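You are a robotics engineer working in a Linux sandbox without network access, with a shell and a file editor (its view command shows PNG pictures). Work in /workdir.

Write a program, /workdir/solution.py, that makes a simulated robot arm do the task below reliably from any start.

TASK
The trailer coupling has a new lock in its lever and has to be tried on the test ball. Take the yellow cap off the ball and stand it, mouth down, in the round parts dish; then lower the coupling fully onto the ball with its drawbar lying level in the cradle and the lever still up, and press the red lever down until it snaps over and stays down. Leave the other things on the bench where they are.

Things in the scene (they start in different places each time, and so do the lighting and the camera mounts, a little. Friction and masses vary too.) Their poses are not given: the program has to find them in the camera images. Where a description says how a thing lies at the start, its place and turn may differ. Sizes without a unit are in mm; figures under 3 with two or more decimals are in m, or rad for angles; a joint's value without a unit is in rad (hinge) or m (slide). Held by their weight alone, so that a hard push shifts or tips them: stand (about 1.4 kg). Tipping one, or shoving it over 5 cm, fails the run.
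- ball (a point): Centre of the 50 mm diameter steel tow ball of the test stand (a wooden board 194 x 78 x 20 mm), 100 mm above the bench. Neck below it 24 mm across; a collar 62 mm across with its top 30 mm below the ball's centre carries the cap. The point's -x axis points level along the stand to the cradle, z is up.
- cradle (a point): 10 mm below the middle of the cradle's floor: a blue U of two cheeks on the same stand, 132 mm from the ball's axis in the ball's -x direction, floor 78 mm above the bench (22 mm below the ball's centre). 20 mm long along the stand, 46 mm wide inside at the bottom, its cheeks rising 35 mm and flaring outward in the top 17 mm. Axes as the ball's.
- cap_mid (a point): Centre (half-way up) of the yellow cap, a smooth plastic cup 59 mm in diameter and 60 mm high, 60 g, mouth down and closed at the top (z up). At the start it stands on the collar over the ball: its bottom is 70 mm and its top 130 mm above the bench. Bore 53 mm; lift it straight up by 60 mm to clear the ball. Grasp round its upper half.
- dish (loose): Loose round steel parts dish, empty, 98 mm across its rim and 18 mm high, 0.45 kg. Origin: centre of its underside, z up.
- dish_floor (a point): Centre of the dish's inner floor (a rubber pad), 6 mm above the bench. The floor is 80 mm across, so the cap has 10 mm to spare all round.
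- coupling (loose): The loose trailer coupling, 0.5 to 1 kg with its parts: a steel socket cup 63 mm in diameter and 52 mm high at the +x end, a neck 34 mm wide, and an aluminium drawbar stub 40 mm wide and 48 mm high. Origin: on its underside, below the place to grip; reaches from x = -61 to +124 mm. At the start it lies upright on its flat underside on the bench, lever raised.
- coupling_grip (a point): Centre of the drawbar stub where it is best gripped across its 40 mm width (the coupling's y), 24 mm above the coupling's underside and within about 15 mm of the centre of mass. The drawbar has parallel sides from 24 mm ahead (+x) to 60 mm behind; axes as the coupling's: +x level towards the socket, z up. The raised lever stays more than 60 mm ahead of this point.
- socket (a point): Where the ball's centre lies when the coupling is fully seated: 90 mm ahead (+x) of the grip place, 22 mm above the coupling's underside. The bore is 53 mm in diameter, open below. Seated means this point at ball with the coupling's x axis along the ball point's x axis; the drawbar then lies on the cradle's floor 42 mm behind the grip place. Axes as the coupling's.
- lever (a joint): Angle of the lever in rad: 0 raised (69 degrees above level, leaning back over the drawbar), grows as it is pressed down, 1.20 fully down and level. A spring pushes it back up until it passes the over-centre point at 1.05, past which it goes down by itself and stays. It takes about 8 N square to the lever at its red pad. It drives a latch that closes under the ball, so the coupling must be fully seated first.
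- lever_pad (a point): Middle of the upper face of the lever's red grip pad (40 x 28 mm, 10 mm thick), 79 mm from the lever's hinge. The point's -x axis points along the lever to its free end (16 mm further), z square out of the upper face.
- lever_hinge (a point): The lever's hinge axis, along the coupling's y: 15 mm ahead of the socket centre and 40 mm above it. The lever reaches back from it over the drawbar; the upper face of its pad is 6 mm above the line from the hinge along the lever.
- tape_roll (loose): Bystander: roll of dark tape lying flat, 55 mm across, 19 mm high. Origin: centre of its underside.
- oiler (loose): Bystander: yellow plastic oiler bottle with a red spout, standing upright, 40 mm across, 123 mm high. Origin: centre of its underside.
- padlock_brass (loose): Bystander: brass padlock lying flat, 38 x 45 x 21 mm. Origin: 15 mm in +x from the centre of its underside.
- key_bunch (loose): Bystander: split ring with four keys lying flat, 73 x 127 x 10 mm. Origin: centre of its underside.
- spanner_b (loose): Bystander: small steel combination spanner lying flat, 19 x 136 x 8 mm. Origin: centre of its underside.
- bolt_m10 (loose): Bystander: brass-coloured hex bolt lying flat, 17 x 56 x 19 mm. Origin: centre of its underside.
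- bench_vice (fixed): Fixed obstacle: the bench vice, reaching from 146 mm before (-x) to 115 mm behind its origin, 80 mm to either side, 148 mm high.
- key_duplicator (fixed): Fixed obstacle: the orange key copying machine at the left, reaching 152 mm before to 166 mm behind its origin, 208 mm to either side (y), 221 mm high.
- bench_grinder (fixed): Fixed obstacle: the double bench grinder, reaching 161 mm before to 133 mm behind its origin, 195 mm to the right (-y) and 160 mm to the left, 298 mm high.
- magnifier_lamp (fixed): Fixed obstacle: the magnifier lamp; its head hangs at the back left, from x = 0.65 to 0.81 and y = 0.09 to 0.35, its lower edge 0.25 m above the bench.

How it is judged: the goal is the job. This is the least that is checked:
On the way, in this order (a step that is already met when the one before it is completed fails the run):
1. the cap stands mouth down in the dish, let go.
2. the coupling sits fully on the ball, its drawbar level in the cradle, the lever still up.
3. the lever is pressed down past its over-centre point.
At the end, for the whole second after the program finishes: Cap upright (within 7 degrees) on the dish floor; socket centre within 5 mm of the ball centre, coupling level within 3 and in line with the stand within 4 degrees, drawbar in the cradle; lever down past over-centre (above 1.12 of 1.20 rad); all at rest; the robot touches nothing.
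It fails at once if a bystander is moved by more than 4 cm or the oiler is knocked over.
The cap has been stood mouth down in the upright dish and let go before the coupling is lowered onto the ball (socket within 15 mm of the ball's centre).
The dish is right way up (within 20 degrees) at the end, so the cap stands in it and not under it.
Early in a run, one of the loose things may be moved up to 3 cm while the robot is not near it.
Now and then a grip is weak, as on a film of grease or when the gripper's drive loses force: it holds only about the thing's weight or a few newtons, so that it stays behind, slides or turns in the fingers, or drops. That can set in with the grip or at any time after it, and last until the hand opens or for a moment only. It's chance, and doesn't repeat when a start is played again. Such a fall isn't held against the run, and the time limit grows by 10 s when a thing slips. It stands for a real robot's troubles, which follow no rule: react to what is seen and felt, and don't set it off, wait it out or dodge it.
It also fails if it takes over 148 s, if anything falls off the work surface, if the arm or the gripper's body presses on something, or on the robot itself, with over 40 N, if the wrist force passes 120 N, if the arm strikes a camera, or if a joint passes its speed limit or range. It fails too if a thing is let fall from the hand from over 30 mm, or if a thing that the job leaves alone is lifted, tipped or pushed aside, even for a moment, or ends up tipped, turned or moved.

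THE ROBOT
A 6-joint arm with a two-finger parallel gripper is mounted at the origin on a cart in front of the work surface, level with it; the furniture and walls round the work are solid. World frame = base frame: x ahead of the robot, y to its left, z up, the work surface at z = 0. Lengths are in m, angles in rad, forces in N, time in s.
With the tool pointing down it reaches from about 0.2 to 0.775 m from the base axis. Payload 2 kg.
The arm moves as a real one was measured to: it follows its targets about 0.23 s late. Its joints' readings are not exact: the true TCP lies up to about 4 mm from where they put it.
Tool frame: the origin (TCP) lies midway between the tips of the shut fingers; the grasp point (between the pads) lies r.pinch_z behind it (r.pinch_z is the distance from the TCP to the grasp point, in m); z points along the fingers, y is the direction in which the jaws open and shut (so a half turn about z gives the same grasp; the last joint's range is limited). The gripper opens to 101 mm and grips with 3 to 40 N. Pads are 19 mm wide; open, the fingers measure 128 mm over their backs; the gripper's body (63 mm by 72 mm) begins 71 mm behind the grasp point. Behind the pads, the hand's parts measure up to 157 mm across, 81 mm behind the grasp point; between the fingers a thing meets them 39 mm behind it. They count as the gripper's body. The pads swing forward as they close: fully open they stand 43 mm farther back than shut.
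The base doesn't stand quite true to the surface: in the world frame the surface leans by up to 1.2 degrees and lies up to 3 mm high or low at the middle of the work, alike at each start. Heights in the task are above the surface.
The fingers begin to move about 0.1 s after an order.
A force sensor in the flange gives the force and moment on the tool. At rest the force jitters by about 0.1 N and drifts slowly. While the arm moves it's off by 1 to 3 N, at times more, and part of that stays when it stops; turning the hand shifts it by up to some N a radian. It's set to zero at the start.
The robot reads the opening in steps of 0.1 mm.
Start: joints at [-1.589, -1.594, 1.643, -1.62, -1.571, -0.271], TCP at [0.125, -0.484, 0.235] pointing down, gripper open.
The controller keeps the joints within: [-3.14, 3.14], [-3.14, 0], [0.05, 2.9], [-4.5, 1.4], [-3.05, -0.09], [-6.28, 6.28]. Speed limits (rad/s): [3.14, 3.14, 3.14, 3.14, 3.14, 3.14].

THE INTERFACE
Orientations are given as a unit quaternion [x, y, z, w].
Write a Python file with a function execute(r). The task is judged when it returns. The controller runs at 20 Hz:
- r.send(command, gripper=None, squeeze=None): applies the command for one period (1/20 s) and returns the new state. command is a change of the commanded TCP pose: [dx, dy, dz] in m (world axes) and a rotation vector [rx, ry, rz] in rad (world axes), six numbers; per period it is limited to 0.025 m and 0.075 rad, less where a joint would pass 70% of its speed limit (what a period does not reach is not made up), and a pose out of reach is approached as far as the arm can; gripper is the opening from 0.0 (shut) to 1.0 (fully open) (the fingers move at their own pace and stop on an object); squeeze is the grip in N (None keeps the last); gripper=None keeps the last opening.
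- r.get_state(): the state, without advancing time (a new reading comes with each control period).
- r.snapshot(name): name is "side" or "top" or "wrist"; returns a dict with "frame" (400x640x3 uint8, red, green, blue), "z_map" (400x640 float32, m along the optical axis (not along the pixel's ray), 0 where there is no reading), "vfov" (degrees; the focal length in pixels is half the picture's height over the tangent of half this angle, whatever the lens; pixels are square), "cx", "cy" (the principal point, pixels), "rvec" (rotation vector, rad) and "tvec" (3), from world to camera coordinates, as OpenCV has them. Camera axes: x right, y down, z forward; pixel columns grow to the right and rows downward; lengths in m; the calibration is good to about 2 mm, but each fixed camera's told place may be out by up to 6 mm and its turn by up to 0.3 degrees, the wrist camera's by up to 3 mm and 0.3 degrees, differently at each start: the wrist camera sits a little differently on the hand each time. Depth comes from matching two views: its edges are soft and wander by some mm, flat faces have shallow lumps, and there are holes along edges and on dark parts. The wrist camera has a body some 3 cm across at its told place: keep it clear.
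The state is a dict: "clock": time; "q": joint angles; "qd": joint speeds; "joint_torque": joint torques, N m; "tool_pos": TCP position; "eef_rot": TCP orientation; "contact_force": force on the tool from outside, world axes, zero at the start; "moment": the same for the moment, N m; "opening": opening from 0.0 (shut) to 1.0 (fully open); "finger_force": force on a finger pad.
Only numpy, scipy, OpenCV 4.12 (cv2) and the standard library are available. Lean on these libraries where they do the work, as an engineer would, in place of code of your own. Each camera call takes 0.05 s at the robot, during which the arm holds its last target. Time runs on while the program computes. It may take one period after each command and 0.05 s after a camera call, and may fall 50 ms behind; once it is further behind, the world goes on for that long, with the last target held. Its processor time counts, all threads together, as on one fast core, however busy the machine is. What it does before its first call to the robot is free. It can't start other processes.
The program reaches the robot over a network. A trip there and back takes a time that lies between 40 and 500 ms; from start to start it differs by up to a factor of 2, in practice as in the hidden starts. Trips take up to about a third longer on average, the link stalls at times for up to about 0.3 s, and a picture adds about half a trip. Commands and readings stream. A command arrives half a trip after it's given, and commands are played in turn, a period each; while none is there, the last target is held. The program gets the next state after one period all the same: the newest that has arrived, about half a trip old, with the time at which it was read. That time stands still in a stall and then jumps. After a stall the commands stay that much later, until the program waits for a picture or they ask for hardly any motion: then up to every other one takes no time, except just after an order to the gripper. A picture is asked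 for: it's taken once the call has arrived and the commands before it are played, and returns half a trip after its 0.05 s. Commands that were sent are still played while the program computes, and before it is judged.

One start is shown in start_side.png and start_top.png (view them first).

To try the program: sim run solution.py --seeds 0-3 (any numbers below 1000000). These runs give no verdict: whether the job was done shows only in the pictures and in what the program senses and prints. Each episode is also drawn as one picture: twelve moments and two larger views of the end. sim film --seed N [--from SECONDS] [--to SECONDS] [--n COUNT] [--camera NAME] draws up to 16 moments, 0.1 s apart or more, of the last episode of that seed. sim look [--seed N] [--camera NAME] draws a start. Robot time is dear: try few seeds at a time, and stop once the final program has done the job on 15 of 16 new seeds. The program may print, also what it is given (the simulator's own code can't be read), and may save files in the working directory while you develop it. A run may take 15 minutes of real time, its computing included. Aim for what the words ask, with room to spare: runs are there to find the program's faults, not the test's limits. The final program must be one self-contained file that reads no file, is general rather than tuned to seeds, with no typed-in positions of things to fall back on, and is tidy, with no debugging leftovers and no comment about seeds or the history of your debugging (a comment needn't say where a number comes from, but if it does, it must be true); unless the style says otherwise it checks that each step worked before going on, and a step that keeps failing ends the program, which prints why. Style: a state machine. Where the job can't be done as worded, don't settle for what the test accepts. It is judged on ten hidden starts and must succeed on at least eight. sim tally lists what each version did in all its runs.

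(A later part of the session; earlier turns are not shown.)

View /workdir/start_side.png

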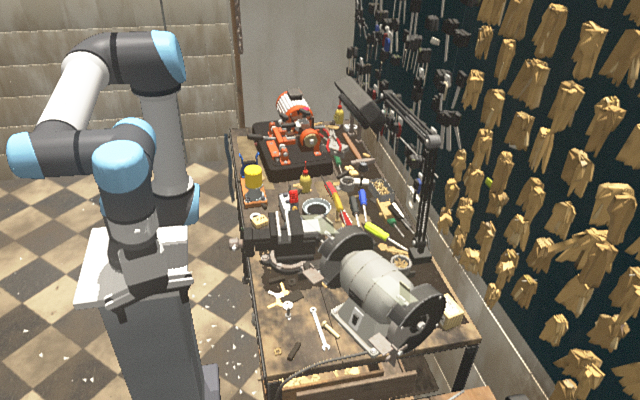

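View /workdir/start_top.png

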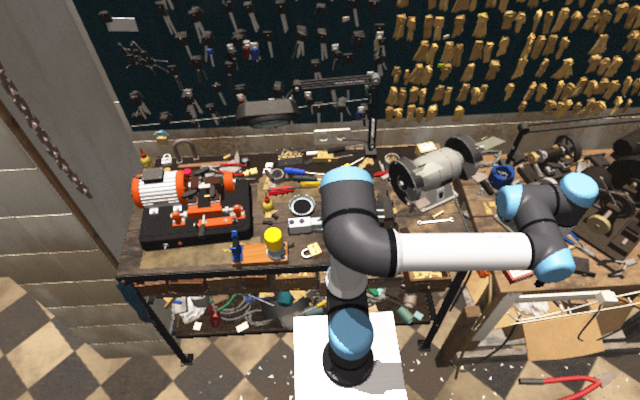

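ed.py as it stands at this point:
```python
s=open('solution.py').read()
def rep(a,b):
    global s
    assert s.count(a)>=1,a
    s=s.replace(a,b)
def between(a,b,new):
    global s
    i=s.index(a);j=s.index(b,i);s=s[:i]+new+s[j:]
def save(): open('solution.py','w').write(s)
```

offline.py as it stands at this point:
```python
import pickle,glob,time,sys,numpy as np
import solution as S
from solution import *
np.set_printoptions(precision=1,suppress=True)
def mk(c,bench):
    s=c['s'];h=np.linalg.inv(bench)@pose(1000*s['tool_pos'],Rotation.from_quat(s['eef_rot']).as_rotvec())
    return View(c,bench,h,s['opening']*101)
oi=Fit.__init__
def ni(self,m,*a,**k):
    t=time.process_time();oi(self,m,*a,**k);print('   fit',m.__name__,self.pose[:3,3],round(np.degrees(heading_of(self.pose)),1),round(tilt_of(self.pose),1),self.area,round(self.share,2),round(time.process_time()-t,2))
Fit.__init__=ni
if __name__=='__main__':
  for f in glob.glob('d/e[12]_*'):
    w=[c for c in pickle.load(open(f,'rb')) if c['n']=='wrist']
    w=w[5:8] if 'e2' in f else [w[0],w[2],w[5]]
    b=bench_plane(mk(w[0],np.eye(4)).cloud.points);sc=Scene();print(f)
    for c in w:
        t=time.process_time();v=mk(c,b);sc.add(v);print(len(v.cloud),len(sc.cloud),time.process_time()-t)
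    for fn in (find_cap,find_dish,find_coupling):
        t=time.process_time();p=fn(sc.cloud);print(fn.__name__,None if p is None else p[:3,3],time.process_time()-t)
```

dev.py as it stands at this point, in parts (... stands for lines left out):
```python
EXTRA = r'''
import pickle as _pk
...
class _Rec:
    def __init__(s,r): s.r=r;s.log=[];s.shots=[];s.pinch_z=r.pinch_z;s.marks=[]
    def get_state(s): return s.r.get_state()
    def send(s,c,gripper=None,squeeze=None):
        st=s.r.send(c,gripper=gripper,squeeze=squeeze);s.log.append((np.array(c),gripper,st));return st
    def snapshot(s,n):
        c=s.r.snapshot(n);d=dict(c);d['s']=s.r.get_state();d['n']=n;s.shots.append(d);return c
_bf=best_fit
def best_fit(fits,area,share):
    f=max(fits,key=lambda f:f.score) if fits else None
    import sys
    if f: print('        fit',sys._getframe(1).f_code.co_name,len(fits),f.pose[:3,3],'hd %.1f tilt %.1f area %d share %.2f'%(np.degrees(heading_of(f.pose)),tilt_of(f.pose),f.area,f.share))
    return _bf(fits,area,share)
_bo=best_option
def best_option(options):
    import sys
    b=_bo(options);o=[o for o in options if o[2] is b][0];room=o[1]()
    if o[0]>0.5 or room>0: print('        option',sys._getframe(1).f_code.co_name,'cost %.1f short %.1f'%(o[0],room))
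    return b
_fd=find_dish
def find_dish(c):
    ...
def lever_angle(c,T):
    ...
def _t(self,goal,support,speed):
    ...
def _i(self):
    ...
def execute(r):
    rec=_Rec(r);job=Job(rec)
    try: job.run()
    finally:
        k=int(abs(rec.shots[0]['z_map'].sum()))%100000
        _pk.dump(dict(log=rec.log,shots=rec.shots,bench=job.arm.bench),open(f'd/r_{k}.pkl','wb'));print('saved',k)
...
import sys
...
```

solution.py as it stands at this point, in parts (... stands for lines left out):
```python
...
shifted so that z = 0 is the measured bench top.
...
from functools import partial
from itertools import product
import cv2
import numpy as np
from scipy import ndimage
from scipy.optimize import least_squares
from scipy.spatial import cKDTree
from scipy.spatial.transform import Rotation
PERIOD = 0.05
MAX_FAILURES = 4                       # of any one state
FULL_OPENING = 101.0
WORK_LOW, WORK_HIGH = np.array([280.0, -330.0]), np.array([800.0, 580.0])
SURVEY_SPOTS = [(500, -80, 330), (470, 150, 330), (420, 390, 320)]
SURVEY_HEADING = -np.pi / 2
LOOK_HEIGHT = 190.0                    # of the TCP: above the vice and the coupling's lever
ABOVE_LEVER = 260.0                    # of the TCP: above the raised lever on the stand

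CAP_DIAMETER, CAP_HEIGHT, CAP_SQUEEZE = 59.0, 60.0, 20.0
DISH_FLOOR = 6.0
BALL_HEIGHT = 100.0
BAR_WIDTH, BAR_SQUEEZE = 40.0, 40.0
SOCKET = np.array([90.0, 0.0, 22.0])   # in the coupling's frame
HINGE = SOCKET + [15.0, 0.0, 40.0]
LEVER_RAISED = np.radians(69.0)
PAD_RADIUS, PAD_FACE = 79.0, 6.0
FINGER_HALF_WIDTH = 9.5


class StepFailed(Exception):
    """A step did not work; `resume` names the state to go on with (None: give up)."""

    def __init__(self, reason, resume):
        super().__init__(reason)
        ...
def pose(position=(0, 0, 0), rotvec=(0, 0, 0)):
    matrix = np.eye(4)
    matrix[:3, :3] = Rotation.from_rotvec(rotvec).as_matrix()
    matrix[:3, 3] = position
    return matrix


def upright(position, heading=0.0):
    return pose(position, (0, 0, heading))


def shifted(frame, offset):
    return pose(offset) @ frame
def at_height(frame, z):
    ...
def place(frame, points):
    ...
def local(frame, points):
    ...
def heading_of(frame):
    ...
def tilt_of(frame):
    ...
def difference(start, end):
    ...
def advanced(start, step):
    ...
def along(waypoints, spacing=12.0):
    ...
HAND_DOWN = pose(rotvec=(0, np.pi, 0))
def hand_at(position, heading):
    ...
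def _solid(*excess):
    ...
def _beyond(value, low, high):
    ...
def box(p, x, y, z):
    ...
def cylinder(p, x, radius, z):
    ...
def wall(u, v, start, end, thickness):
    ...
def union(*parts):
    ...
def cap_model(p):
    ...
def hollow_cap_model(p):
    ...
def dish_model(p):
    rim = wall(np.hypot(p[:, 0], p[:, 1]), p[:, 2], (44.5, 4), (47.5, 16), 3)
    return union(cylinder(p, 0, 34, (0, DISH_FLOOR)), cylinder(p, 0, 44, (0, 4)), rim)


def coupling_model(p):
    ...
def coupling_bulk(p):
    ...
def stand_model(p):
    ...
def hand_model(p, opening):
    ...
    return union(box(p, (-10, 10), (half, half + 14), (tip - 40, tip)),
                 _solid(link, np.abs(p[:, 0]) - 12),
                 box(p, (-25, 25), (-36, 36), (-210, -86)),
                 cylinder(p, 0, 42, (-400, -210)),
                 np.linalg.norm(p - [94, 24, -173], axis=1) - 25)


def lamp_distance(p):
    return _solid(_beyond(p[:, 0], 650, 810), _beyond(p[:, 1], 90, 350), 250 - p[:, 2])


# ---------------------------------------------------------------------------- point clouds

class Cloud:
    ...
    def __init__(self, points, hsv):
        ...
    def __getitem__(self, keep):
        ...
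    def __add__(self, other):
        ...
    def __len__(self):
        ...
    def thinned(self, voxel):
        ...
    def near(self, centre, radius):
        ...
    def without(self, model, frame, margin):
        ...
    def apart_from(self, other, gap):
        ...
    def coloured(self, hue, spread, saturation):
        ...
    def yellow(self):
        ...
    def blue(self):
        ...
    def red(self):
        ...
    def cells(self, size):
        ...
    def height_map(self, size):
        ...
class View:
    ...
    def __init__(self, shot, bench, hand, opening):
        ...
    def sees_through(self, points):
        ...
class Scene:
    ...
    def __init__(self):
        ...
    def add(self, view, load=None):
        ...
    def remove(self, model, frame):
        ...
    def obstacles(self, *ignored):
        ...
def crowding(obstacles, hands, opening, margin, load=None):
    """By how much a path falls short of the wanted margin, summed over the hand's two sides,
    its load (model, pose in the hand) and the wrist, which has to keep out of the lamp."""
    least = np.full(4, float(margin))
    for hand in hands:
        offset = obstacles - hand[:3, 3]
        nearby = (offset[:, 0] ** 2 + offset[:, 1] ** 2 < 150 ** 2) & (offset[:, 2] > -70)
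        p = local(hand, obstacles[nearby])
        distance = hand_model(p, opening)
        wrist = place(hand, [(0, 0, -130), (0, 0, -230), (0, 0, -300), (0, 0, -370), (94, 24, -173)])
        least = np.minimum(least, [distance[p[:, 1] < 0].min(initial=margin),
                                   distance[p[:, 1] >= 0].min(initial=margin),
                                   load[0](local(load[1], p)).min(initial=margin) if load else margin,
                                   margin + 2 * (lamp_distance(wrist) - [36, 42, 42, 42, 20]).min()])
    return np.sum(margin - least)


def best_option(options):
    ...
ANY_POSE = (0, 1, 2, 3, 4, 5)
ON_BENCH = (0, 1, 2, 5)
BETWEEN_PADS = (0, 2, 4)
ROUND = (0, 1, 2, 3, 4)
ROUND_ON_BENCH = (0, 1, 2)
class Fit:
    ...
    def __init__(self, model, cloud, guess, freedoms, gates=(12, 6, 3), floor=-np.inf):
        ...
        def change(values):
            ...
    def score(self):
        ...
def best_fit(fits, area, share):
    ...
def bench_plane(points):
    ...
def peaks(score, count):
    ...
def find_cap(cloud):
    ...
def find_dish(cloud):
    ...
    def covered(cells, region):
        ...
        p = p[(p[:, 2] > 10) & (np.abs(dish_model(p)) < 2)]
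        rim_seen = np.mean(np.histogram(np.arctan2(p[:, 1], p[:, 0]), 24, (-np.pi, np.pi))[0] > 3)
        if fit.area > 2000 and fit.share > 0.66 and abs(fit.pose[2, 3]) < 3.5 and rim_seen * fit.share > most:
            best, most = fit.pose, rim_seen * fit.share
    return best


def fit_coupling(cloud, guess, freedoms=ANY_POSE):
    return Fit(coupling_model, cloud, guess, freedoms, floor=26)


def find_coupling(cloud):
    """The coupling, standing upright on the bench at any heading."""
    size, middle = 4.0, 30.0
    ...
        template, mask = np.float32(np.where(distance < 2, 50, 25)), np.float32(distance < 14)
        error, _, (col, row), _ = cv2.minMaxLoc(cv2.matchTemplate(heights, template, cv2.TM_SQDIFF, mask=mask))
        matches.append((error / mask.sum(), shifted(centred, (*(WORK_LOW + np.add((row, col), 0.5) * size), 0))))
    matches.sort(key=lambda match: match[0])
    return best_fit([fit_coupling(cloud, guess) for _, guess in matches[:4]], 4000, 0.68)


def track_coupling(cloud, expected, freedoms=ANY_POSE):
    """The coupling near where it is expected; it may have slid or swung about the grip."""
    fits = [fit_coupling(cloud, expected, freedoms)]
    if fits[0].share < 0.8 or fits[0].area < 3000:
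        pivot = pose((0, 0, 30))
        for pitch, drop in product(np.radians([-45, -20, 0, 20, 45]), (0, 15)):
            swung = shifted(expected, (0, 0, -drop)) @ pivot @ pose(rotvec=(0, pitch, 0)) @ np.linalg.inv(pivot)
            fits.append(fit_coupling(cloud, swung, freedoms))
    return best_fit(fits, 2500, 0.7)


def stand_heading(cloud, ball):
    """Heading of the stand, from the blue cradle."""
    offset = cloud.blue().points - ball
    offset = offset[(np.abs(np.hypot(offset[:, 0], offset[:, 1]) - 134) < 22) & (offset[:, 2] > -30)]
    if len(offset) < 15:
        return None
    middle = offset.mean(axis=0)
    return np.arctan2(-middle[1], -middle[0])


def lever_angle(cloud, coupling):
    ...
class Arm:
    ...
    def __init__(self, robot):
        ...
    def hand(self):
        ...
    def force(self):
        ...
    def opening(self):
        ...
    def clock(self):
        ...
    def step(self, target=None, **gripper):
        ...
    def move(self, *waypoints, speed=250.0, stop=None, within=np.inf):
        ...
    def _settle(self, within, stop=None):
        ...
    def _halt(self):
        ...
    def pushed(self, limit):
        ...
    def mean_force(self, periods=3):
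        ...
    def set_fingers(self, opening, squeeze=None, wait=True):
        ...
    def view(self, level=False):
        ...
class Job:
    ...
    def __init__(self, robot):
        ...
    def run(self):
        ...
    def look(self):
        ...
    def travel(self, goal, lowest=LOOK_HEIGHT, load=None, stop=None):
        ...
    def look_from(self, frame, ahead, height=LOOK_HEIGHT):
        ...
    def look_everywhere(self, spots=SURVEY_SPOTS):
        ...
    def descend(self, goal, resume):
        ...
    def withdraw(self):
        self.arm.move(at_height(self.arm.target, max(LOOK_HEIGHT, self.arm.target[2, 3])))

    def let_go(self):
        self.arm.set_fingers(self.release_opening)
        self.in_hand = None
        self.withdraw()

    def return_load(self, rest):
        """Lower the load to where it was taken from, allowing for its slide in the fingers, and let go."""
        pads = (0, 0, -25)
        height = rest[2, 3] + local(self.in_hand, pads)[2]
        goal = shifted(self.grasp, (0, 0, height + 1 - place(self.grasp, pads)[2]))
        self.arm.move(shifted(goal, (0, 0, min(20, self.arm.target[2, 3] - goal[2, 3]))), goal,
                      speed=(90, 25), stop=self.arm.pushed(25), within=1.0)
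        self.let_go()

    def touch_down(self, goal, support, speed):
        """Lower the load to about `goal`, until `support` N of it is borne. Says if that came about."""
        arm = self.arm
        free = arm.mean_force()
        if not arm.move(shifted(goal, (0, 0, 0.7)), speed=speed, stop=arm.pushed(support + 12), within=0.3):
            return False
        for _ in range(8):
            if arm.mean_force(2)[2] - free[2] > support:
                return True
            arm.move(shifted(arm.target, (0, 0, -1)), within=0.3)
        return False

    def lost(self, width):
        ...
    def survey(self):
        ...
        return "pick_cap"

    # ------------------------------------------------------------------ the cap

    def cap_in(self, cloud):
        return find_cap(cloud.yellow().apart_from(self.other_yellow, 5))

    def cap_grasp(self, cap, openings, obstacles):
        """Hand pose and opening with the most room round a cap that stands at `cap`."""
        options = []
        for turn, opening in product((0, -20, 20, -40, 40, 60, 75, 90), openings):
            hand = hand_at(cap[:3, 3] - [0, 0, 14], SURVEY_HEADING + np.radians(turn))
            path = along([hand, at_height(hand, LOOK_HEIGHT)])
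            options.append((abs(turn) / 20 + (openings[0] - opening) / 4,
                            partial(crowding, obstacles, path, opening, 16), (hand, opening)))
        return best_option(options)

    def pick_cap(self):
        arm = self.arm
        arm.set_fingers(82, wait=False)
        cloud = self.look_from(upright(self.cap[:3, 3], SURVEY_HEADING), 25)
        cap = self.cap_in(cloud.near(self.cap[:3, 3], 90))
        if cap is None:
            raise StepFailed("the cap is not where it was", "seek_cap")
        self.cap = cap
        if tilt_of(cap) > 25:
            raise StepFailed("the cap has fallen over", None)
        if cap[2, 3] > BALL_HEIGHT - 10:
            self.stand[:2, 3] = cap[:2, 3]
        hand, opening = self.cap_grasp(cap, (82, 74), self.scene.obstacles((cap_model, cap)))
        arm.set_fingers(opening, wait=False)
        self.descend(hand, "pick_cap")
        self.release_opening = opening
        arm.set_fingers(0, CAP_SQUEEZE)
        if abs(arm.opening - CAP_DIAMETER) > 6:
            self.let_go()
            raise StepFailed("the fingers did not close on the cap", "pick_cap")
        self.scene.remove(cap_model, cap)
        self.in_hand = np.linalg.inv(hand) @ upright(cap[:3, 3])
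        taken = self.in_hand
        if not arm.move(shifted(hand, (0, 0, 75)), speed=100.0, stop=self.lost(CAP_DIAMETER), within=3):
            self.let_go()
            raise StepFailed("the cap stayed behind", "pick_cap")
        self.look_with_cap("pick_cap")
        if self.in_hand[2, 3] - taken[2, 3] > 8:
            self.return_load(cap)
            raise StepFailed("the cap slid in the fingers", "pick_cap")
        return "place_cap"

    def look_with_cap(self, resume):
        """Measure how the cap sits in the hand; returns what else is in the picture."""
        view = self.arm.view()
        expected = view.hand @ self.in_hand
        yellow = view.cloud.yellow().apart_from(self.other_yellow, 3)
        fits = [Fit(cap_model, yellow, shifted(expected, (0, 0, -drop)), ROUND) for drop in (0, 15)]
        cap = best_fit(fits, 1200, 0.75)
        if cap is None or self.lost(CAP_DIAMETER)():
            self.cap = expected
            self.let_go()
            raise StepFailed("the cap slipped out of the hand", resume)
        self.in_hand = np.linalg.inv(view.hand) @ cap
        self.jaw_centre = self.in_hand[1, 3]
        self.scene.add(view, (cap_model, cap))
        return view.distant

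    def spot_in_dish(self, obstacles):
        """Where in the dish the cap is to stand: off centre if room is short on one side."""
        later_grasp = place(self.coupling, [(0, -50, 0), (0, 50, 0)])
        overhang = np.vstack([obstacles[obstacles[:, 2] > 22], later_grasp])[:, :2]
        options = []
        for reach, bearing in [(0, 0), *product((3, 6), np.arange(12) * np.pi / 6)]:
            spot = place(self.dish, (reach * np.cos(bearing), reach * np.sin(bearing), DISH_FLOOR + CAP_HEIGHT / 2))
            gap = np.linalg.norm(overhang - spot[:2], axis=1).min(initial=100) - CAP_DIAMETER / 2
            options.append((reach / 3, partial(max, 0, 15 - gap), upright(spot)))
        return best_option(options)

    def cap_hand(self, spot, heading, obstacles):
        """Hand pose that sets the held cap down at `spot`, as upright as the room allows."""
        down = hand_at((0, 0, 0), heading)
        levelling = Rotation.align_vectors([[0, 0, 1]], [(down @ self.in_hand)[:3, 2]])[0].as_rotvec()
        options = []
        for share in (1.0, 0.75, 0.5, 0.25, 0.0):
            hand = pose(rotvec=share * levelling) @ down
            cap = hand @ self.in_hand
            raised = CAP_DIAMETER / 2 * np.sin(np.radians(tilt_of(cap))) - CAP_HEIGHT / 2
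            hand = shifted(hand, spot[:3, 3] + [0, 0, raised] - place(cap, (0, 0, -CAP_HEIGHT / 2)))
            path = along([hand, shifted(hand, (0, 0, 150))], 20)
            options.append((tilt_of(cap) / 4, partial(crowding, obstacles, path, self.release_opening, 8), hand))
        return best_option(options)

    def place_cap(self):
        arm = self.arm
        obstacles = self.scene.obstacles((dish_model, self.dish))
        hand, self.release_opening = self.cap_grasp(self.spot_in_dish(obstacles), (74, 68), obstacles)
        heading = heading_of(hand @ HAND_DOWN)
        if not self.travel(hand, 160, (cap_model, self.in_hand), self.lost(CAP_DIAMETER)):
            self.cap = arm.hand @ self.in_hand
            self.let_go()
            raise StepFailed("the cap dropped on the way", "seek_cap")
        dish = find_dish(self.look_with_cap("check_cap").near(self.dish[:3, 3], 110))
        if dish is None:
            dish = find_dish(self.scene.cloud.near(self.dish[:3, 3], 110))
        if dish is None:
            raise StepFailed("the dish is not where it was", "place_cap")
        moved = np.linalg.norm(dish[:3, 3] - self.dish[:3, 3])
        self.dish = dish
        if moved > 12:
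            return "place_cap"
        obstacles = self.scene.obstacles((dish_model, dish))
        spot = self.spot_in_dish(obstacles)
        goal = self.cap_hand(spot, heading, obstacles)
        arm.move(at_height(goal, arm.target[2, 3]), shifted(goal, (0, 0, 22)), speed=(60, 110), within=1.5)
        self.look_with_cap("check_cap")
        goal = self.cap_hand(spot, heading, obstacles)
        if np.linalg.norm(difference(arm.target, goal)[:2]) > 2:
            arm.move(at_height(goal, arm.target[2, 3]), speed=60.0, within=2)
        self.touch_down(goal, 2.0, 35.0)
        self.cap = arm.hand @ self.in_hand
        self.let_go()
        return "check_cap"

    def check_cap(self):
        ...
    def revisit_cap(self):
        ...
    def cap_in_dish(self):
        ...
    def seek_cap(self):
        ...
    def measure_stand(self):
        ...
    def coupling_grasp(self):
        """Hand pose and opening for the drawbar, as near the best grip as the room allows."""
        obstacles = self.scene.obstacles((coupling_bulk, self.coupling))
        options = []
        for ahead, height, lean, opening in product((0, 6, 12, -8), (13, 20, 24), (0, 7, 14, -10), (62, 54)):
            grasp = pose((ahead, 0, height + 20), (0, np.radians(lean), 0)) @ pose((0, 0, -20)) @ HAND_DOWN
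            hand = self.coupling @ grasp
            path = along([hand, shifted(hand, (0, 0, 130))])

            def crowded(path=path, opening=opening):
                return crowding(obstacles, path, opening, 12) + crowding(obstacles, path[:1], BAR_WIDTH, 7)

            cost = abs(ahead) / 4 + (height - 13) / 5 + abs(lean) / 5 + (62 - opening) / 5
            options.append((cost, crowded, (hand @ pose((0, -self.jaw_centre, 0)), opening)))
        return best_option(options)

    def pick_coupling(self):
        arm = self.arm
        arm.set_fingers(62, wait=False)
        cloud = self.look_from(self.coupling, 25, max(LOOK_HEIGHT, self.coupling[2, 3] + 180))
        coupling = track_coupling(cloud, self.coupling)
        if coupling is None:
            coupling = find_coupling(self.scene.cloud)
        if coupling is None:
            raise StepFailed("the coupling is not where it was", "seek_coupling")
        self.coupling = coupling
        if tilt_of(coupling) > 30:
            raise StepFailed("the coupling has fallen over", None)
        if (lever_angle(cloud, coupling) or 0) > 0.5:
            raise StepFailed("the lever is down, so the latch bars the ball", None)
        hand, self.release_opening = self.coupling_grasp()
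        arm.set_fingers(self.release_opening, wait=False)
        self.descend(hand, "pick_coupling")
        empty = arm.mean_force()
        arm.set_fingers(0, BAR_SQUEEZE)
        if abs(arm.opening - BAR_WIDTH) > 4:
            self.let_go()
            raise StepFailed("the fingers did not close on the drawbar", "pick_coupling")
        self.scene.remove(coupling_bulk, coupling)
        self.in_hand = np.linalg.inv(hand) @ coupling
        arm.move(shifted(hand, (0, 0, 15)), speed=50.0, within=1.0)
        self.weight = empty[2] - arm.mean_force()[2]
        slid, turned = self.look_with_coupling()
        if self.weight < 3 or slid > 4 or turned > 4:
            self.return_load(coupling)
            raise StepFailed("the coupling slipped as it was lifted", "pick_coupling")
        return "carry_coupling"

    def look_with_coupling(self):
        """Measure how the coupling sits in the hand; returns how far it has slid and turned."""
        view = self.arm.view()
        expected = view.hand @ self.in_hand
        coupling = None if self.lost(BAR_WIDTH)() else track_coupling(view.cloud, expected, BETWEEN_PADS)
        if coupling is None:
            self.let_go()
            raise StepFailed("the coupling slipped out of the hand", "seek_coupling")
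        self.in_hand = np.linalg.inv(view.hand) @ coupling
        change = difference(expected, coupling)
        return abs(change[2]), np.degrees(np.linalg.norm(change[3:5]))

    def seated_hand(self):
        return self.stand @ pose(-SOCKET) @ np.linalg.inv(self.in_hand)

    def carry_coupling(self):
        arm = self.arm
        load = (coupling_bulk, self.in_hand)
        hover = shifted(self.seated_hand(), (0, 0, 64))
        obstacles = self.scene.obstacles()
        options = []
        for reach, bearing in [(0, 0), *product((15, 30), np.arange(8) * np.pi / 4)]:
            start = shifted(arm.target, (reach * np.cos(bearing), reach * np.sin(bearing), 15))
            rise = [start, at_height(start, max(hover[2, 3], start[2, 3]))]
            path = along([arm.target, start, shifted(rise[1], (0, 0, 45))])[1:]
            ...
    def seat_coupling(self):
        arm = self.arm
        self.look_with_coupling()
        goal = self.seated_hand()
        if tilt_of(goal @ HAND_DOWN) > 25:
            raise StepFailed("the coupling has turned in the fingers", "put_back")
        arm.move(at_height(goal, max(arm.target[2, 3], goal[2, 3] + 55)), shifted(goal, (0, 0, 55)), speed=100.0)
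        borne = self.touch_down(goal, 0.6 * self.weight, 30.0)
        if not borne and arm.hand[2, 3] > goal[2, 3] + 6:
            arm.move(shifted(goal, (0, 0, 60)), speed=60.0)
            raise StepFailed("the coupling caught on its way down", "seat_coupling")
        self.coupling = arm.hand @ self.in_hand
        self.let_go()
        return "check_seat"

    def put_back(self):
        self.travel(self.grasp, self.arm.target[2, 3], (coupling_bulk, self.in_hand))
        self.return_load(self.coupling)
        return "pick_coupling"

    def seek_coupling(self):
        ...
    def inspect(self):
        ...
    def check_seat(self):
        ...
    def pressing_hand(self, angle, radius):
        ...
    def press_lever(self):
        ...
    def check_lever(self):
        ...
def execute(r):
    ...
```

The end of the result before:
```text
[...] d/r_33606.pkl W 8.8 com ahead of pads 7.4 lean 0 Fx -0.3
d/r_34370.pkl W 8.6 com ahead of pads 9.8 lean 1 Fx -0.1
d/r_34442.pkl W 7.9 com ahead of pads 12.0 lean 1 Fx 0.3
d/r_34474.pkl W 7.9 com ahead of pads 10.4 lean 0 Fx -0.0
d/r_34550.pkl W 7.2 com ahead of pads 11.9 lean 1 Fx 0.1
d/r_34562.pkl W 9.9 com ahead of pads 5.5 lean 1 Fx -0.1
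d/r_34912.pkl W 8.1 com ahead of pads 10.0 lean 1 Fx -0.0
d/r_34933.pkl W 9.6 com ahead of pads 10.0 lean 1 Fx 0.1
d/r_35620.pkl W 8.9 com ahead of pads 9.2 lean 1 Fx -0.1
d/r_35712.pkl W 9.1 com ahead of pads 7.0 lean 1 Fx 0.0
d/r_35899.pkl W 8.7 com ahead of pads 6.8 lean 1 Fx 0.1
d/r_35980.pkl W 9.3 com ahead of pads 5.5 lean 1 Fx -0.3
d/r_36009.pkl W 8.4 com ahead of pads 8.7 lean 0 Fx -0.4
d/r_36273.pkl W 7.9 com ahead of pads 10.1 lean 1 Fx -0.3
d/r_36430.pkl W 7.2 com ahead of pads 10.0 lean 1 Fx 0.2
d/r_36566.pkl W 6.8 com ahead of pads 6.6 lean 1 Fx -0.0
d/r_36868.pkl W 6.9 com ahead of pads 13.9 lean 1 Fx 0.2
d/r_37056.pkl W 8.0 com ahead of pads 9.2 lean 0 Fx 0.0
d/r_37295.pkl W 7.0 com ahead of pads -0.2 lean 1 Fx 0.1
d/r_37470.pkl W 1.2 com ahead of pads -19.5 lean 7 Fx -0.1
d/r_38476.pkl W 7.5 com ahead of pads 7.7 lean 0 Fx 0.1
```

```bash
cd /workdir; python3 - <<'E'
from ed import *
rep("SOCKET = np.array","BALANCE_POINT = 10.0                   # ahead of the coupling's origin: gripped here, it hangs level\nNOSE, TAIL = 124.0, -61.0\nSOCKET = np.array")
rep("FINGER_HALF_WIDTH = 9.5","FINGER_HALF_WIDTH = 9.5\nPADS = np.array([0.0, 0.0, -20.0])     # middle of the pads on the drawbar, in the tool frame")
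rep("product((0, 6, 12, -8), (13, 20, 24), (0, 7, 14, -10), (62, 54)):\n            grasp = pose((ahead, 0, height + 20), (0, np.radians(lean), 0)) @ pose((0, 0, -20)) @ HAND_DOWN",
    "product((0, 3, -6, -14), (33, 40, 44), (0, 8, -10), (62, 54)):\n            grasp = pose((BALANCE_POINT + ahead, 0, height), (0, np.radians(lean), 0)) @ HAND_DOWN @ pose(-PADS)")
rep("abs(ahead) / 4 + (height - 13) / 5","abs(ahead) / 2 + (height - 33) / 5")
rep("as near the best grip as","as near the balance point as")
rep("offset[:, 2] > -70","offset[:, 2] > -140")
rep('''def upright(position''','''def pitched(pivot, angle):
    """A turn about the y axis through `pivot`."""
    return pose(pivot, (0, angle, 0)) @ pose(-np.asarray(pivot))


def upright(position''')
rep("def fit_coupling(cloud, guess, freedoms=ANY_POSE):\n    return Fit(coupling_model, cloud, guess, freedoms,","def fit_coupling(cloud, guess):\n    return Fit(coupling_model, cloud, guess, ANY_POSE,")
between("def track_coupling","def stand_heading",'''def track_coupling(cloud, expected):
    """The coupling near where it is expected."""
    fits = [fit_coupling(cloud, expected)]
    if fits[0].share < 0.85:
        fits += [fit_coupling(cloud, expected @ pitched((30, 0, 24), pitch)) for pitch in np.radians([-20, 20])]
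    return best_fit(fits, 3500, 0.75)


def held_coupling(cloud, hand, in_hand):
    """The coupling between the pads, where it may have slid or swung."""
    pivot = local(in_hand, PADS)
    fits = [Fit(coupling_model, cloud, hand @ in_hand, BETWEEN_PADS)]
    if fits[0].share < 0.92 or fits[0].area < 5000:
        fits += [Fit(coupling_model, cloud, hand @ in_hand @ pitched(pivot, pitch), BETWEEN_PADS)
                 for pitch in np.radians(np.arange(-30, 91, 12))]

    def pads_on_drawbar(fit):
        x, _, z = local(fit.pose, place(hand, PADS))
        return abs(x - pivot[0]) < 22 and pivot[2] - 10 < z < 62

    return best_fit(filter(pads_on_drawbar, fits), 1800, 0.8)


''')
between("    def return_load(","    def touch_down",'''    def lower_and_let_go(self, route):
        """Go down to the first pose of a route, follow it gently, and open the hand."""
        arm = self.arm
        above = shifted(route[0], (0, 0, np.clip(arm.target[2, 3] - route[0][2, 3], 0, 20)))
        arm.move(at_height(above, arm.target[2, 3]), above, *route,
                 speed=[80, 80] + [30] * len(route), stop=arm.pushed(25), within=1.0)
        self.let_go()

''')
rep('''        self.look_with_cap("pick_cap")
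        if self.in_hand[2, 3] - taken[2, 3] > 8:
            self.return_load(cap)
''','''        self.look_with_cap("pick_cap")
        self.jaw_centre = np.clip(self.in_hand[1, 3], -4, 4)
        slid = self.in_hand[2, 3] - taken[2, 3]
        if slid > 8:
            self.lower_and_let_go([shifted(hand, (0, 0, slid + 1))])
''')
between('''        fits = [Fit(cap_model, yellow, shifted(expected''',"        return view.distant",'''        if self.lost(CAP_DIAMETER)():
            self.let_go()
            raise StepFailed("the cap slipped out of the hand", resume)
        fits = [Fit(cap_model, yellow, shifted(expected, (0, 0, -drop)), ROUND) for drop in (0, 15)]
        cap = best_fit(fits, 1200, 0.75)
        if cap is not None:
            self.in_hand = np.linalg.inv(view.hand) @ cap
        self.scene.add(view, (cap_model, view.hand @ self.in_hand))
''')
rep("product((3, 6), np.arange(12)","product((3, 6.5), np.arange(12)")
between("        slid, turned = self.look_with_coupling()","    def seated_hand",'''        slid, turned = self.look_with_coupling()
        if self.weight < 4 or slid > 4 or turned > 4:
            self.lay_down()
            raise StepFailed("the coupling slipped as it was lifted", "pick_coupling")
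        return "carry_coupling"

    def look_with_coupling(self):
        """Measure how the coupling sits in the hand; returns how far it has slid and turned."""
        view = self.arm.view()
        if self.lost(BAR_WIDTH)():
            self.let_go()
            raise StepFailed("the coupling slipped out of the hand", "seek_coupling")
        coupling = held_coupling(view.cloud, view.hand, self.in_hand)
        if coupling is None:
            raise StepFailed("the coupling is not recognised in the hand", "put_back")
        before, self.in_hand = self.in_hand, np.linalg.inv(view.hand) @ coupling
        slid = np.linalg.norm(local(self.in_hand, PADS) - local(before, PADS))
        return slid, np.degrees(np.linalg.norm(difference(before, self.in_hand)[3:]))

    def lay_down(self):
        """Lay the coupling where it was taken from, rolling it level over its lowest end."""
        pads = local(self.in_hand, PADS)
        pitch = difference(np.eye(4), np.linalg.inv(self.coupling) @ self.grasp @ self.in_hand)[4]
        end = (NOSE if pitch > 0 else TAIL, 0, 0)
        route = []
        for angle in np.linspace(pitch, 0, 6):
            spot = place(self.coupling @ pitched(end, angle), pads) + [0, 0, 1]
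            route.append(shifted(self.grasp, spot - place(self.grasp, PADS)))
        self.lower_and_let_go(route)

''')
rep("slid > 4 or","slid > 5 or")
rep("        self.return_load(self.coupling)\n","        self.lay_down()\n")
rep("> 25:\n            raise StepFailed(\"the coupling has turned","> 20:\n            raise StepFailed(\"the coupling has turned")
save()
E
sed -i 's/^def best_fit(fits,area,share):/&\n    fits=list(fits)/' dev.py
python3 - <<'E'
from offline import *
for k,i,j in (('35899',10,11),('32210',10,11),('36566',10,11),('36430',10,11)):
    D=pickle.load(open(f'd/r_{k}.pkl','rb'));b=D['bench'];w=D['shots']
    v=mk(w[i],b);ih=np.linalg.inv(v.hand)@held_coupling(v.cloud,v.hand,HAND_DOWN@pose((0,0,-16)))
    v=mk(w[j],b);T=held_coupling(v.cloud,v.hand,ih);print(k,None if T is None else (tilt_of(T),local(T,place(v.hand,PADS))))
E
```

```text
   fit coupling_model [357.3 281.3  13.1] -83.3 0.7 7209.0 0.96 0.1
   fit coupling_model [477.1 119.9 154.1] -93.0 3.1 1512.0 0.5 0.2
   fit coupling_model [476.1 101.6 145.3] -92.9 30.0 0.0 0.0 0.03
   fit coupling_model [476.5 108.2 142.5] -92.9 18.0 0.0 0.0 0.02
   fit coupling_model [476.7 112.4 166.4] -92.9 20.7 1170.0 0.43 0.03
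   fit coupling_model [477.  118.5 154.1] -93.0 3.8 1530.0 0.49 0.05
   fit coupling_model [477.9 135.1 147.2] -93.1 24.7 1737.0 0.36 0.04
   fit coupling_model [477.9 135.3 153.5] -93.1 30.2 1890.0 0.37 0.05
   fit coupling_model [478.5 146.7 143.2] -93.2 48.8 2241.0 0.45 0.04
   fit coupling_model [478.5 147.6 144.4] -93.2 53.2 2538.0 0.52 0.04
   fit coupling_model [479.8 171.5 175.1] -94.0 80.5 1539.0 0.45 0.03
   fit coupling_model [479.3 162.5 142.6] -93.4 69.4 4356.0 0.88 0.05
   fit coupling_model [479.3 160.  184.7] 88.2 98.0 1215.0 0.47 0.03
35899 (np.float64(69.36144060054497), array([-15.1,   0. ,  53.1]))
   fit coupling_model [496.9 112.7  13.5] -111.0 0.4 6102.0 0.95 0.1
   fit coupling_model [387.  256.4 167.4] -90.8 21.9 2637.0 0.56 0.16
   fit coupling_model [386.9 250.  170.9] -90.9 44.3 990.0 0.31 0.12
   fit coupling_model [387.2 275.4 151.9] -90.8 9.5 1773.0 0.39 0.05
   fit coupling_model [387.  256.6 166.7] -90.8 21.2 2646.0 0.56 0.03
   fit coupling_model [387.2 273.  146.2] -90.8 16.3 1710.0 0.33 0.04
   fit coupling_model [387.3 276.  144.7] -90.7 20.9 1728.0 0.31 0.04
   fit coupling_model [387.3 280.3 143.6] -90.7 26.5 1755.0 0.32 0.03
   fit coupling_model [387.4 289.3 141.1] -90.7 39.7 2034.0 0.36 0.04
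   fit coupling_model [387.5 296.1 135.3] -90.7 51.5 2619.0 0.4 0.04
   fit coupling_model [387.5 297.3 154.2] -90.6 59.4 1575.0 0.33 0.03
   fit coupling_model [387.7 308.9 165.2] -90.3 79.9 1548.0 0.36 0.03
   fit coupling_model [387.7 310.1 169.6] 87.9 93.8 1809.0 0.32 0.03
32210 None
   fit coupling_model [450.7  71.2 174. ] -74.5 0.0 0.0 0.0 0.03
   fit coupling_model [455.5  53.8 178.8] -74.5 30.0 0.0 0.0 0.03
   fit coupling_model [453.7  60.4 175.8] -74.5 18.0 0.0 0.0 0.03
   fit coupling_model [451.7  67.5 174.2] -74.5 6.0 0.0 0.0 0.03
   fit coupling_model [449.7  74.8 174.2] -74.5 6.0 0.0 0.0 0.03
   fit coupling_model [451.6  67.8 121.1] -74.5 32.7 459.0 0.81 0.11
   fit coupling_model [444.4  93.8 104. ] -74.5 32.6 459.0 0.81 0.04
   fit coupling_model [444.2  94.4 183.2] -74.5 42.0 0.0 0.0 0.01
   fit coupling_model [433.  134.7 116.4] -74.5 9.7 432.0 0.7 0.03
   fit coupling_model [443.4  97.6 204.2] -74.5 72.6 477.0 0.73 0.02
   fit coupling_model [465.9  16.4 240.4] 105.5 131.2 477.0 0.84 0.03
   fit coupling_model [441.  105.8 210. ] 84.8 90.0 0.0 0.0 0.01
Traceback (most recent call last):
  File "<stdin>", line 4, in <module>
ValueError: matmul: Input operand 1 does not have enough dimensions (has 0, gufunc core with signature (n?,k),(k,m?)->(n?,m?) requires 1)
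```

```bash
cd /workdir; python3 - <<'E'
from ed import *
rep("abs(x - pivot[0]) < 22 and pivot[2] - 10 < z < 62","abs(x - pivot[0]) < 28 and pivot[2] - 10 < z < 66")
rep('''        if coupling is None:
            raise StepFailed("the coupling is not recognised''','''        if coupling is None:
            # Handle it as if it hung nose down, which needs the most room.
            self.in_hand = self.in_hand @ pitched(local(self.in_hand, PADS), np.radians(60))
            raise StepFailed("the coupling is not recognised''')
save()
E
python3 dev.py x.txt; sim run devrun.py --seeds 22-25 > o.txt; grep -E "^seed .*:|peaks|failed|Gave|done|saved|held_c|inject|side|Error|line" o.txt | cut -c1-150
```

```text
seed 22: ran (74.06 s, 2.13 s of it while the program computed)
  peaks (forces smoothed over 0.04 s; joint_speed as a share of its limit): {'wrist_N': 12.33, 'joint_speed': 0.31}
            side [ 0.1  0.5 -0.4] inhand [  0.9   0.4 -13. ]
            fit held_coupling 1 [443.2  93.6  13.5] hd -73.8 tilt 0.4 area 6885 share 0.94
    inject at 47.4 [434.3  78.3 186.4]
            fit held_coupling 1 [381.  320.1 170.9] hd -87.8 tilt 0.4 area 8478 share 0.98
            side [-0.9  0.2  0.8] inhand [11.2  0.5 15. ]
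      72.4 s  done: cap in the dish, coupling seated, lever down
    saved 36566
seed 23: ran (65.41 s, 2.17 s of it while the program computed)
  peaks (forces smoothed over 0.04 s; joint_speed as a share of its limit): {'wrist_N': 12.17, 'joint_speed': 0.23}
            side [-0.1  0.3  0.3] inhand [  1.    0.5 -13. ]
            fit held_coupling 1 [354.2 308.1  16.1] hd -82.6 tilt 1.0 area 7479 share 0.96
    inject at 41.7 [401.8 258.3 156.8]
            fit held_coupling 1 [501.4 187.6 140.6] hd -96.0 tilt 0.5 area 8667 share 0.98
            side [-1.4  0.6  0.2] inhand [11.5  0.6 15.6]
      63.8 s  done: cap in the dish, coupling seated, lever down
    saved 36430
seed 24: ran (68.53 s, 2.42 s of it while the program computed)
  peaks (forces smoothed over 0.04 s; joint_speed as a share of its limit): {'wrist_N': 19.41, 'joint_speed': 0.42}
            side [-0.3  0.4  0.5] inhand [  1.8  -3.9 -19.5]
            fit held_coupling 1 [492.9 114.   13.5] hd -111.3 tilt 0.4 area 6327 share 0.97
    inject at 44.6167 [424.4 202.3 156.2]
            fit held_coupling 1 [381.7 272.6 140.6] hd -90.8 tilt 1.3 area 7812 share 0.99
            side [-0.2 -0.7  0.1] inhand [11.3 -2.5 15.1]
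      66.9 s  done: cap in the dish, coupling seated, lever down
    saved 32210
seed 25: ran (73.89 s, 2.34 s of it while the program computed)
  peaks (forces smoothed over 0.04 s; joint_speed as a share of its limit): {'wrist_N': 12.06, 'joint_speed': 0.36}
            side [ 0.3 -0.3 -0. ] inhand [  0.8  -1.9 -12.3]
            fit held_coupling 1 [355.3 280.8  13.2] hd -83.3 tilt 0.7 area 7146 share 0.96
    inject at 49.2917 [477.  108.1 156.3]
            fit held_coupling 1 [475.2 118.4 139.7] hd -93.2 tilt 0.2 area 7488 share 0.96
            side [0.1 1.2 0.6] inhand [10.1 -1.9 15.8]
      72.2 s  done: cap in the dish, coupling seated, lever down
    saved 35899
seed 22 drawn, picture: /workdir/pics/film_42_22.png
seed 23 drawn, picture: /workdir/pics/film_42_23.png
seed 24 drawn, picture: /workdir/pics/film_42_24.png
seed 25 drawn, picture: /workdir/pics/film_42_25.png
```

```bash
cd /workdir; (cat drop.txt; echo "WHAT=cap_model") > x.txt; python3 dev.py x.txt; sim run devrun.py --seeds 26-29 > o.txt; grep -E "^seed .*:|peaks|failed|Gave|done|saved|find_cap|inject|Error|line" o.txt | cut -c1-170
```

```text
seed 26: ran (35.72 s, 1.7 s of it while the program computed)
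  peaks (forces smoothed over 0.04 s; joint_speed as a share of its limit): {'wrist_N': 6.96, 'joint_speed': 0.39}
            fit find_cap 1 [374.5 208.2 100.8] hd -0.0 tilt 0.8 area 6165 share 0.93
            fit find_cap 1 [376.5 206.3 101.7] hd 0.0 tilt 0.6 area 5103 share 0.99
    inject at 18.2333 [551.3 153.  160. ]
      21.0 s  place_cap failed: the cap slipped out of the hand
      22.2 s  check_cap failed: the cap is not at the dish
            fit find_cap 8 [603.3 -39.3  29.5] hd -143.4 tilt 87.5 area 6750 share 0.98
            fit find_cap 8 [603.  -38.5  27.3] hd 2.9 tilt 90.7 area 6372 share 1.00
      34.0 s  pick_cap failed: the cap has fallen over
    Gave up in pick_cap: the cap has fallen over.
    saved 37270
seed 27: ran (91.22 s, 3.3 s of it while the program computed)
  peaks (forces smoothed over 0.04 s; joint_speed as a share of its limit): {'wrist_N': 12.25, 'joint_speed': 0.25}
            fit find_cap 1 [446.2 105.2  99.9] hd -0.0 tilt 0.3 area 6804 share 0.94
            fit find_cap 1 [446.2 101.4  99.9] hd 0.0 tilt 0.6 area 4590 share 0.98
    inject at 17.9667 [446.2 101.4 178.7]
      22.2 s  place_cap failed: the cap dropped on the way
            fit find_cap 1 [447.1 105.  100. ] hd 0.0 tilt 0.2 area 6543 share 0.96
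            fit find_cap 1 [447.6 101.7  99.8] hd 0.0 tilt 0.6 area 4473 share 0.97
            fit find_cap 1 [ 703.2 -136.2   33. ] hd -0.0 tilt 0.2 area 5319 share 0.99
            fit find_cap 1 [ 704.5 -136.7   33. ] hd 0.0 tilt 0.5 area 5247 share 0.98
      89.6 s  done: cap in the dish, coupling seated, lever down
    saved 35621
seed 28: ran (62.86 s, 1.85 s of it while the program computed)
  peaks (forces smoothed over 0.04 s; joint_speed as a share of its limit): {'wrist_N': 6.52, 'joint_speed': 0.26}
            fit find_cap 1 [392.4 206.4  98.9] hd 0.0 tilt 0.8 area 6921 share 0.93
            fit find_cap 1 [392.7 204.  100.4] hd -0.0 tilt 0.3 area 3690 share 0.95
    inject at 20.45 [442.3 147.6 190. ]
      25.1 s  place_cap failed: the cap dropped on the way
      34.0 s  seek_cap failed: the cap was not found
      42.9 s  seek_cap failed: the cap was not found
      52.0 s  seek_cap failed: the cap was not found
      61.2 s  seek_cap failed: the cap was not found
    Gave up in seek_cap: the cap was not found.
    saved 33856
seed 29: ran (36.88 s, 1.5 s of it while the program computed)
  peaks (forces smoothed over 0.04 s; joint_speed as a share of its limit): {'wrist_N': 6.25, 'joint_speed': 0.24}
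            fit find_cap 1 [473.6  33.5 100. ] hd 0.0 tilt 0.1 area 5913 share 0.96
            fit find_cap 1 [473.1  31.9 100.5] hd -0.0 tilt 0.1 area 3744 share 0.97
    inject at 19.2417 [508.    3.6 161.2]
      23.5 s  place_cap failed: the cap dropped on the way
            fit find_cap 8 [537.6 -33.   29.6] hd 165.6 tilt 91.2 area 6210 share 0.98
            fit find_cap 8 [536.3 -34.2  30.8] hd -101.0 tilt 89.9 area 6219 share 1.00
      35.1 s  pick_cap failed: the cap has fallen over
    Gave up in pick_cap: the cap has fallen over.
    saved 36928
seed 26 drawn, picture: /workdir/pics/film_46_26.png
seed 27 drawn, picture: /workdir/pics/film_46_27.png
seed 28 drawn, picture: /workdir/pics/film_46_28.png
seed 29 drawn, picture: /workdir/pics/film_46_29.png
```

```bash
cd /workdir; python3 - <<'E'
from ed import *
rep('''def lamp_distance(p):
    return _solid(_beyond(p[:, 0], 650, 810), _beyond(p[:, 1], 90, 350), 250 - p[:, 2])''','''def overhead_distance(p):
    """From the lamp's head and the back of the work area, which the wrist camera does not map."""
    lamp = _solid(_beyond(p[:, 0], 650, 810), _beyond(p[:, 1], 90, 350), 250 - p[:, 2])
    return union(lamp, WORK_HIGH[0] - p[:, 0])''')
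rep("lamp_distance(wrist)","overhead_distance(wrist)")
rep("        nearby = (offset[:, 0] ** 2 + offset[:, 1] ** 2 < 150 ** 2)","        reach = 150 + 300 * np.hypot(hand[0, 2], hand[1, 2])\n        nearby = (offset[:, 0] ** 2 + offset[:, 1] ** 2 < reach ** 2)")
rep("DISH_FLOOR = 6.0","CAP_HEADINGS = SURVEY_HEADING + np.radians([0, -20, 20, -40, 40, 60, 75, 90])\nDISH_FLOOR = 6.0")
between("    def cap_grasp(","    def look_with_cap",'''    def look_at_cap(self, heading, ahead):
        cloud = self.look_from(upright(self.cap[:3, 3], heading), ahead)
        cap = self.cap_in(cloud.near(self.cap[:3, 3], 90))
        if cap is None:
            raise StepFailed("the cap is not where it was", "seek_cap")
        self.cap = cap

    def grip_cap(self, grasps):
        """Take the cap with the roomiest of the (cost, hand pose) grasps and lift it clear."""
        arm, obstacles = self.arm, self.scene.obstacles((cap_model, self.cap))
        hand, self.release_opening = best_option(
            (cost + narrow, partial(crowding, obstacles, along([hand, at_height(hand, LOOK_HEIGHT)]), opening, 16),
             (hand, opening)) for (cost, hand), (narrow, opening) in product(grasps, [(0, 82), (2, 74)]))
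        arm.set_fingers(self.release_opening, wait=False)
        self.descend(hand, "pick_cap")
        arm.set_fingers(0, CAP_SQUEEZE)
        if abs(arm.opening - CAP_DIAMETER) > 6:
            self.let_go()
            raise StepFailed("the fingers did not close on the cap", "pick_cap")
        self.scene.remove(cap_model, self.cap)
        self.in_hand = taken = np.linalg.inv(hand) @ self.cap
        arm.move(shifted(hand, (0, 0, 75)), speed=100.0, stop=self.lost(CAP_DIAMETER), within=3)
        self.look_with_cap("pick_cap")
        slid = self.in_hand[2, 3] - taken[2, 3]
        if slid > 8:
            self.lower_and_let_go([shifted(hand, (0, 0, slid + 1))])
            raise StepFailed("the cap slid in the fingers", "pick_cap")

    def pick_cap(self):
        self.arm.set_fingers(82, wait=False)
        if tilt_of(self.cap) < 25:
            self.look_at_cap(SURVEY_HEADING, 25)
        if tilt_of(self.cap) >= 25:
            return "pick_fallen_cap"
        centre = self.cap[:3, 3]
        if centre[2] > BALL_HEIGHT - 10:
            self.stand[:2, 3] = centre[:2]
        self.grip_cap([(3 * abs(heading - SURVEY_HEADING), hand_at(centre - [0, 0, 14], heading))
                       for heading in CAP_HEADINGS])
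        self.jaw_centre = np.clip(self.in_hand[1, 3], -4, 4)
        return "place_cap"

    def pick_fallen_cap(self):
        """Grip a cap that lies on its side with the hand leaning towards its closed end."""
        def axis_heading():
            """Of the two headings along the cap's axis, the one that suits the wrist."""
            middle = CAP_HEADINGS.mean()
            return (np.arctan2(self.cap[1, 2], self.cap[0, 2]) - middle + np.pi / 2) % np.pi + middle - np.pi / 2

        self.look_at_cap(axis_heading(), -30)
        if tilt_of(self.cap) < 25:
            return "pick_cap"
        if tilt_of(self.cap) > 125:
            raise StepFailed("the cap stands mouth up", None)
        between_pads = upright(place(self.cap, (0, 0, 6)), axis_heading())
        towards = np.sign(between_pads[:3, 0] @ self.cap[:3, 2])
        self.grip_cap([((45 - lean) / 3, between_pads @ pose(rotvec=(0, towards * np.radians(lean), 0))
                        @ HAND_DOWN @ pose((0, 0, 25))) for lean in (45, 35, 25)])
        return "place_cap"

''')
between("    def cap_hand(","        if not self.travel(hand, 160",'''    def cap_placing(self, headings):
        """Hand pose, heading and opening that set the held cap down in the dish.

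        The hand leans to bring the cap upright as far as the room allows; a cap that is let go
        somewhat tilted drops onto its mouth.
        """
        obstacles = self.scene.obstacles((dish_model, self.dish))
        spot = self.spot_in_dish(obstacles)
        options = []
        for heading in headings:
            down = hand_at((0, 0, 0), heading)
            levelling = Rotation.align_vectors([[0, 0, 1]], [(down @ self.in_hand)[:3, 2]])[0].as_rotvec()
            skew = np.degrees(np.linalg.norm(levelling))
            for lean in np.linspace(0, min(skew, 45), int(skew / 10) + 2) if skew > 3 else [0]:
                hand = pose(rotvec=levelling * lean / max(skew, 3)) @ down
                tilt = skew - lean
                mouth = spot + [0, 0, CAP_DIAMETER / 2 * np.sin(np.radians(tilt))]
                hand = shifted(hand, mouth - place(hand @ self.in_hand, (0, 0, -CAP_HEIGHT / 2)))
                path = along([hand, at_height(hand, LOOK_HEIGHT)], 15)
                cost = 3 * abs(heading - SURVEY_HEADING) + tilt / 4 + 3 * max(0, tilt - 24)
                options += [(cost + narrow, partial(crowding, obstacles, path, opening, 16), (hand, heading, opening))
                            for narrow, opening in [(0, 74), (1.5, 68)]]
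        return best_option(options)

    def place_cap(self):
        arm = self.arm
        goal, heading, self.release_opening = self.cap_placing(CAP_HEADINGS)
''')
rep("if not self.travel(hand, 160,","if not self.travel(hand_at(goal[:3, 3], heading), 160,")
rep('''        obstacles = self.scene.obstacles((dish_model, dish))
        spot = self.spot_in_dish(obstacles)
''','')
rep("goal = self.cap_hand(spot, heading, obstacles)","goal = self.cap_placing([heading])[0]")
rep("DISH_FLOOR + CAP_HEIGHT / 2))\n            gap","DISH_FLOOR))\n            gap")
rep("15 - gap), upright(spot)))","15 - gap), spot))")
rep("            self.cap = arm.hand @ self.in_hand\n            self.let_go()\n            raise","            self.let_go()\n            raise")
rep("        self.cap = arm.hand @ self.in_hand\n","")
rep('''        self.arm.move(at_height(self.arm.target, max(LOOK_HEIGHT, self.arm.target[2, 3])))''','''        """Go straight up, and bring a leaning hand upright."""
        arm = self.arm
        raised = at_height(arm.target, max(LOOK_HEIGHT, arm.target[2, 3]))
        arm.move(raised, hand_at(raised[:3, 3], heading_of(raised @ HAND_DOWN)))''')
save()
E
sed -i 's/^def best_option(options):/&\n    options=list(options)/' dev.py
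python3 dev.py x.txt; sim run devrun.py --seeds 26,29 > o.txt; grep -v -E "^  *(side|lever)" o.txt | cut -c1-170
```

```text
seed 26: ran (58.24 s, 3.02 s of it while the program computed)
  peaks (forces smoothed over 0.04 s; joint_speed as a share of its limit): {'wrist_N': 96.31, 'joint_speed': 0.39}
  printed:
       0.0 s  survey
            fit find_cap 1 [374.2 208.5 100.8] hd -0.0 tilt 0.6 area 6156 share 0.92
            dish [546.3 152.9   0.6]
            fit find_coupling 4 [475.7 142.5   0.4] hd -77.3 tilt 0.5 area 11169 share 0.86
       8.6 s  pick_cap
            fit find_cap 1 [376.7 206.2 101.6] hd 0.0 tilt 0.6 area 5112 share 0.99
            fit look_with_cap 2 [376.2 207.4 175.5] hd -0.0 tilt 0.3 area 6624 share 0.98
      16.9 s  place_cap
            option spot_in_dish cost 2.2 short 16.2
            option cap_placing cost 3.2 short 0.0
    inject at 17.6417 [460.6 180.9 161.4]
      21.2 s  place_cap failed: the cap dropped on the way
      21.2 s  seek_cap
            fit find_cap 8 [552.7 250.8  30.7] hd -93.9 tilt 91.5 area 7596 share 0.96
            dish [545.5 153.1   1. ]
      29.1 s  pick_cap
      29.4 s  pick_fallen_cap
            fit find_cap 8 [551.8 250.7  31.1] hd -82.6 tilt 90.8 area 7506 share 1.00
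            option grip_cap cost 6.7 short 51.3
      36.5 s  pick_fallen_cap failed: the hand met something on its way down
      36.5 s  pick_cap
      36.6 s  pick_fallen_cap
            fit find_cap 8 [553.  251.2  29.3] hd 72.2 tilt 87.6 area 7749 share 0.99
            option grip_cap cost 6.7 short 50.6
      43.2 s  pick_fallen_cap failed: the hand met something on its way down
      43.2 s  pick_cap
      43.2 s  pick_fallen_cap
            fit find_cap 8 [542.3 254.5  28.9] hd 65.9 tilt 88.6 area 7983 share 0.99
            option grip_cap cost 6.7 short 56.0
      50.2 s  pick_fallen_cap failed: the hand met something on its way down
      50.2 s  pick_cap
      50.2 s  pick_fallen_cap
            fit find_cap 8 [541.9 254.4  29. ] hd 67.2 tilt 88.0 area 7830 share 1.00
            option grip_cap cost 6.7 short 55.9
      56.5 s  pick_fallen_cap failed: the hand met something on its way down
    Gave up in pick_fallen_cap: the hand met something on its way down.
    saved 37270
seed 29: stopped at 46.49 s: the arm or the gripper's body pressed on something with over 40 N (gripper body/arm wrist3 on magnifier_lamp_c8) (46.49 s, 2.04 s of it while
  peaks (forces smoothed over 0.04 s; joint_speed as a share of its limit): {'wrist_N': 41.79, 'joint_speed': 0.63}
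  printed:
       0.0 s  survey
            fit find_cap 1 [473.6  33.5 100. ] hd 0.0 tilt 0.1 area 5913 share 0.96
            dish [ 672.7 -136.2   -0.7]
            fit find_coupling 4 [373.4 263.6   0.1] hd -85.8 tilt 0.3 area 11781 share 0.88
       9.2 s  pick_cap
            fit find_cap 1 [472.9  31.9 100.5] hd 0.0 tilt 0.3 area 3870 share 0.96
            fit look_with_cap 2 [473.3  32.8 174.6] hd 0.0 tilt 0.4 area 7155 share 0.99
      18.5 s  place_cap
            option spot_in_dish cost 2.2 short 9.7
    inject at 19.9417 [ 672.5 -130.7  160. ]
      23.0 s  place_cap failed: the cap slipped out of the hand
      23.0 s  check_cap
      24.4 s  check_cap failed: the cap is not at the dish
      24.4 s  seek_cap
            fit find_cap 8 [ 766.8 -171.2   31.5] hd -14.2 tilt 100.8 area 8541 share 0.97
            dish [ 700.4 -139.2   -0.6]
      32.5 s  pick_cap
      32.9 s  pick_fallen_cap
            fit find_cap 8 [ 768.6 -170.6   32.6] hd -11.6 tilt 100.3 area 6336 share 0.99
            option grip_cap cost 3.3 short 21.8
      43.3 s  pick_fallen_cap failed: the hand met something on its way down
      43.3 s  pick_cap
      43.3 s  pick_fallen_cap
            option travel cost 0.0 short 38.5
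            fit find_cap 8 [ 769.7 -171.9   31.3] hd -11.1 tilt 75.5 area 6363 share 0.99
            option grip_cap cost 6.7 short 329.1
    saved 36928
seed 26 drawn, picture: /workdir/pics/film_48_26.png
seed 29 drawn, picture: /workdir/pics/film_48_29.png
2 run
```

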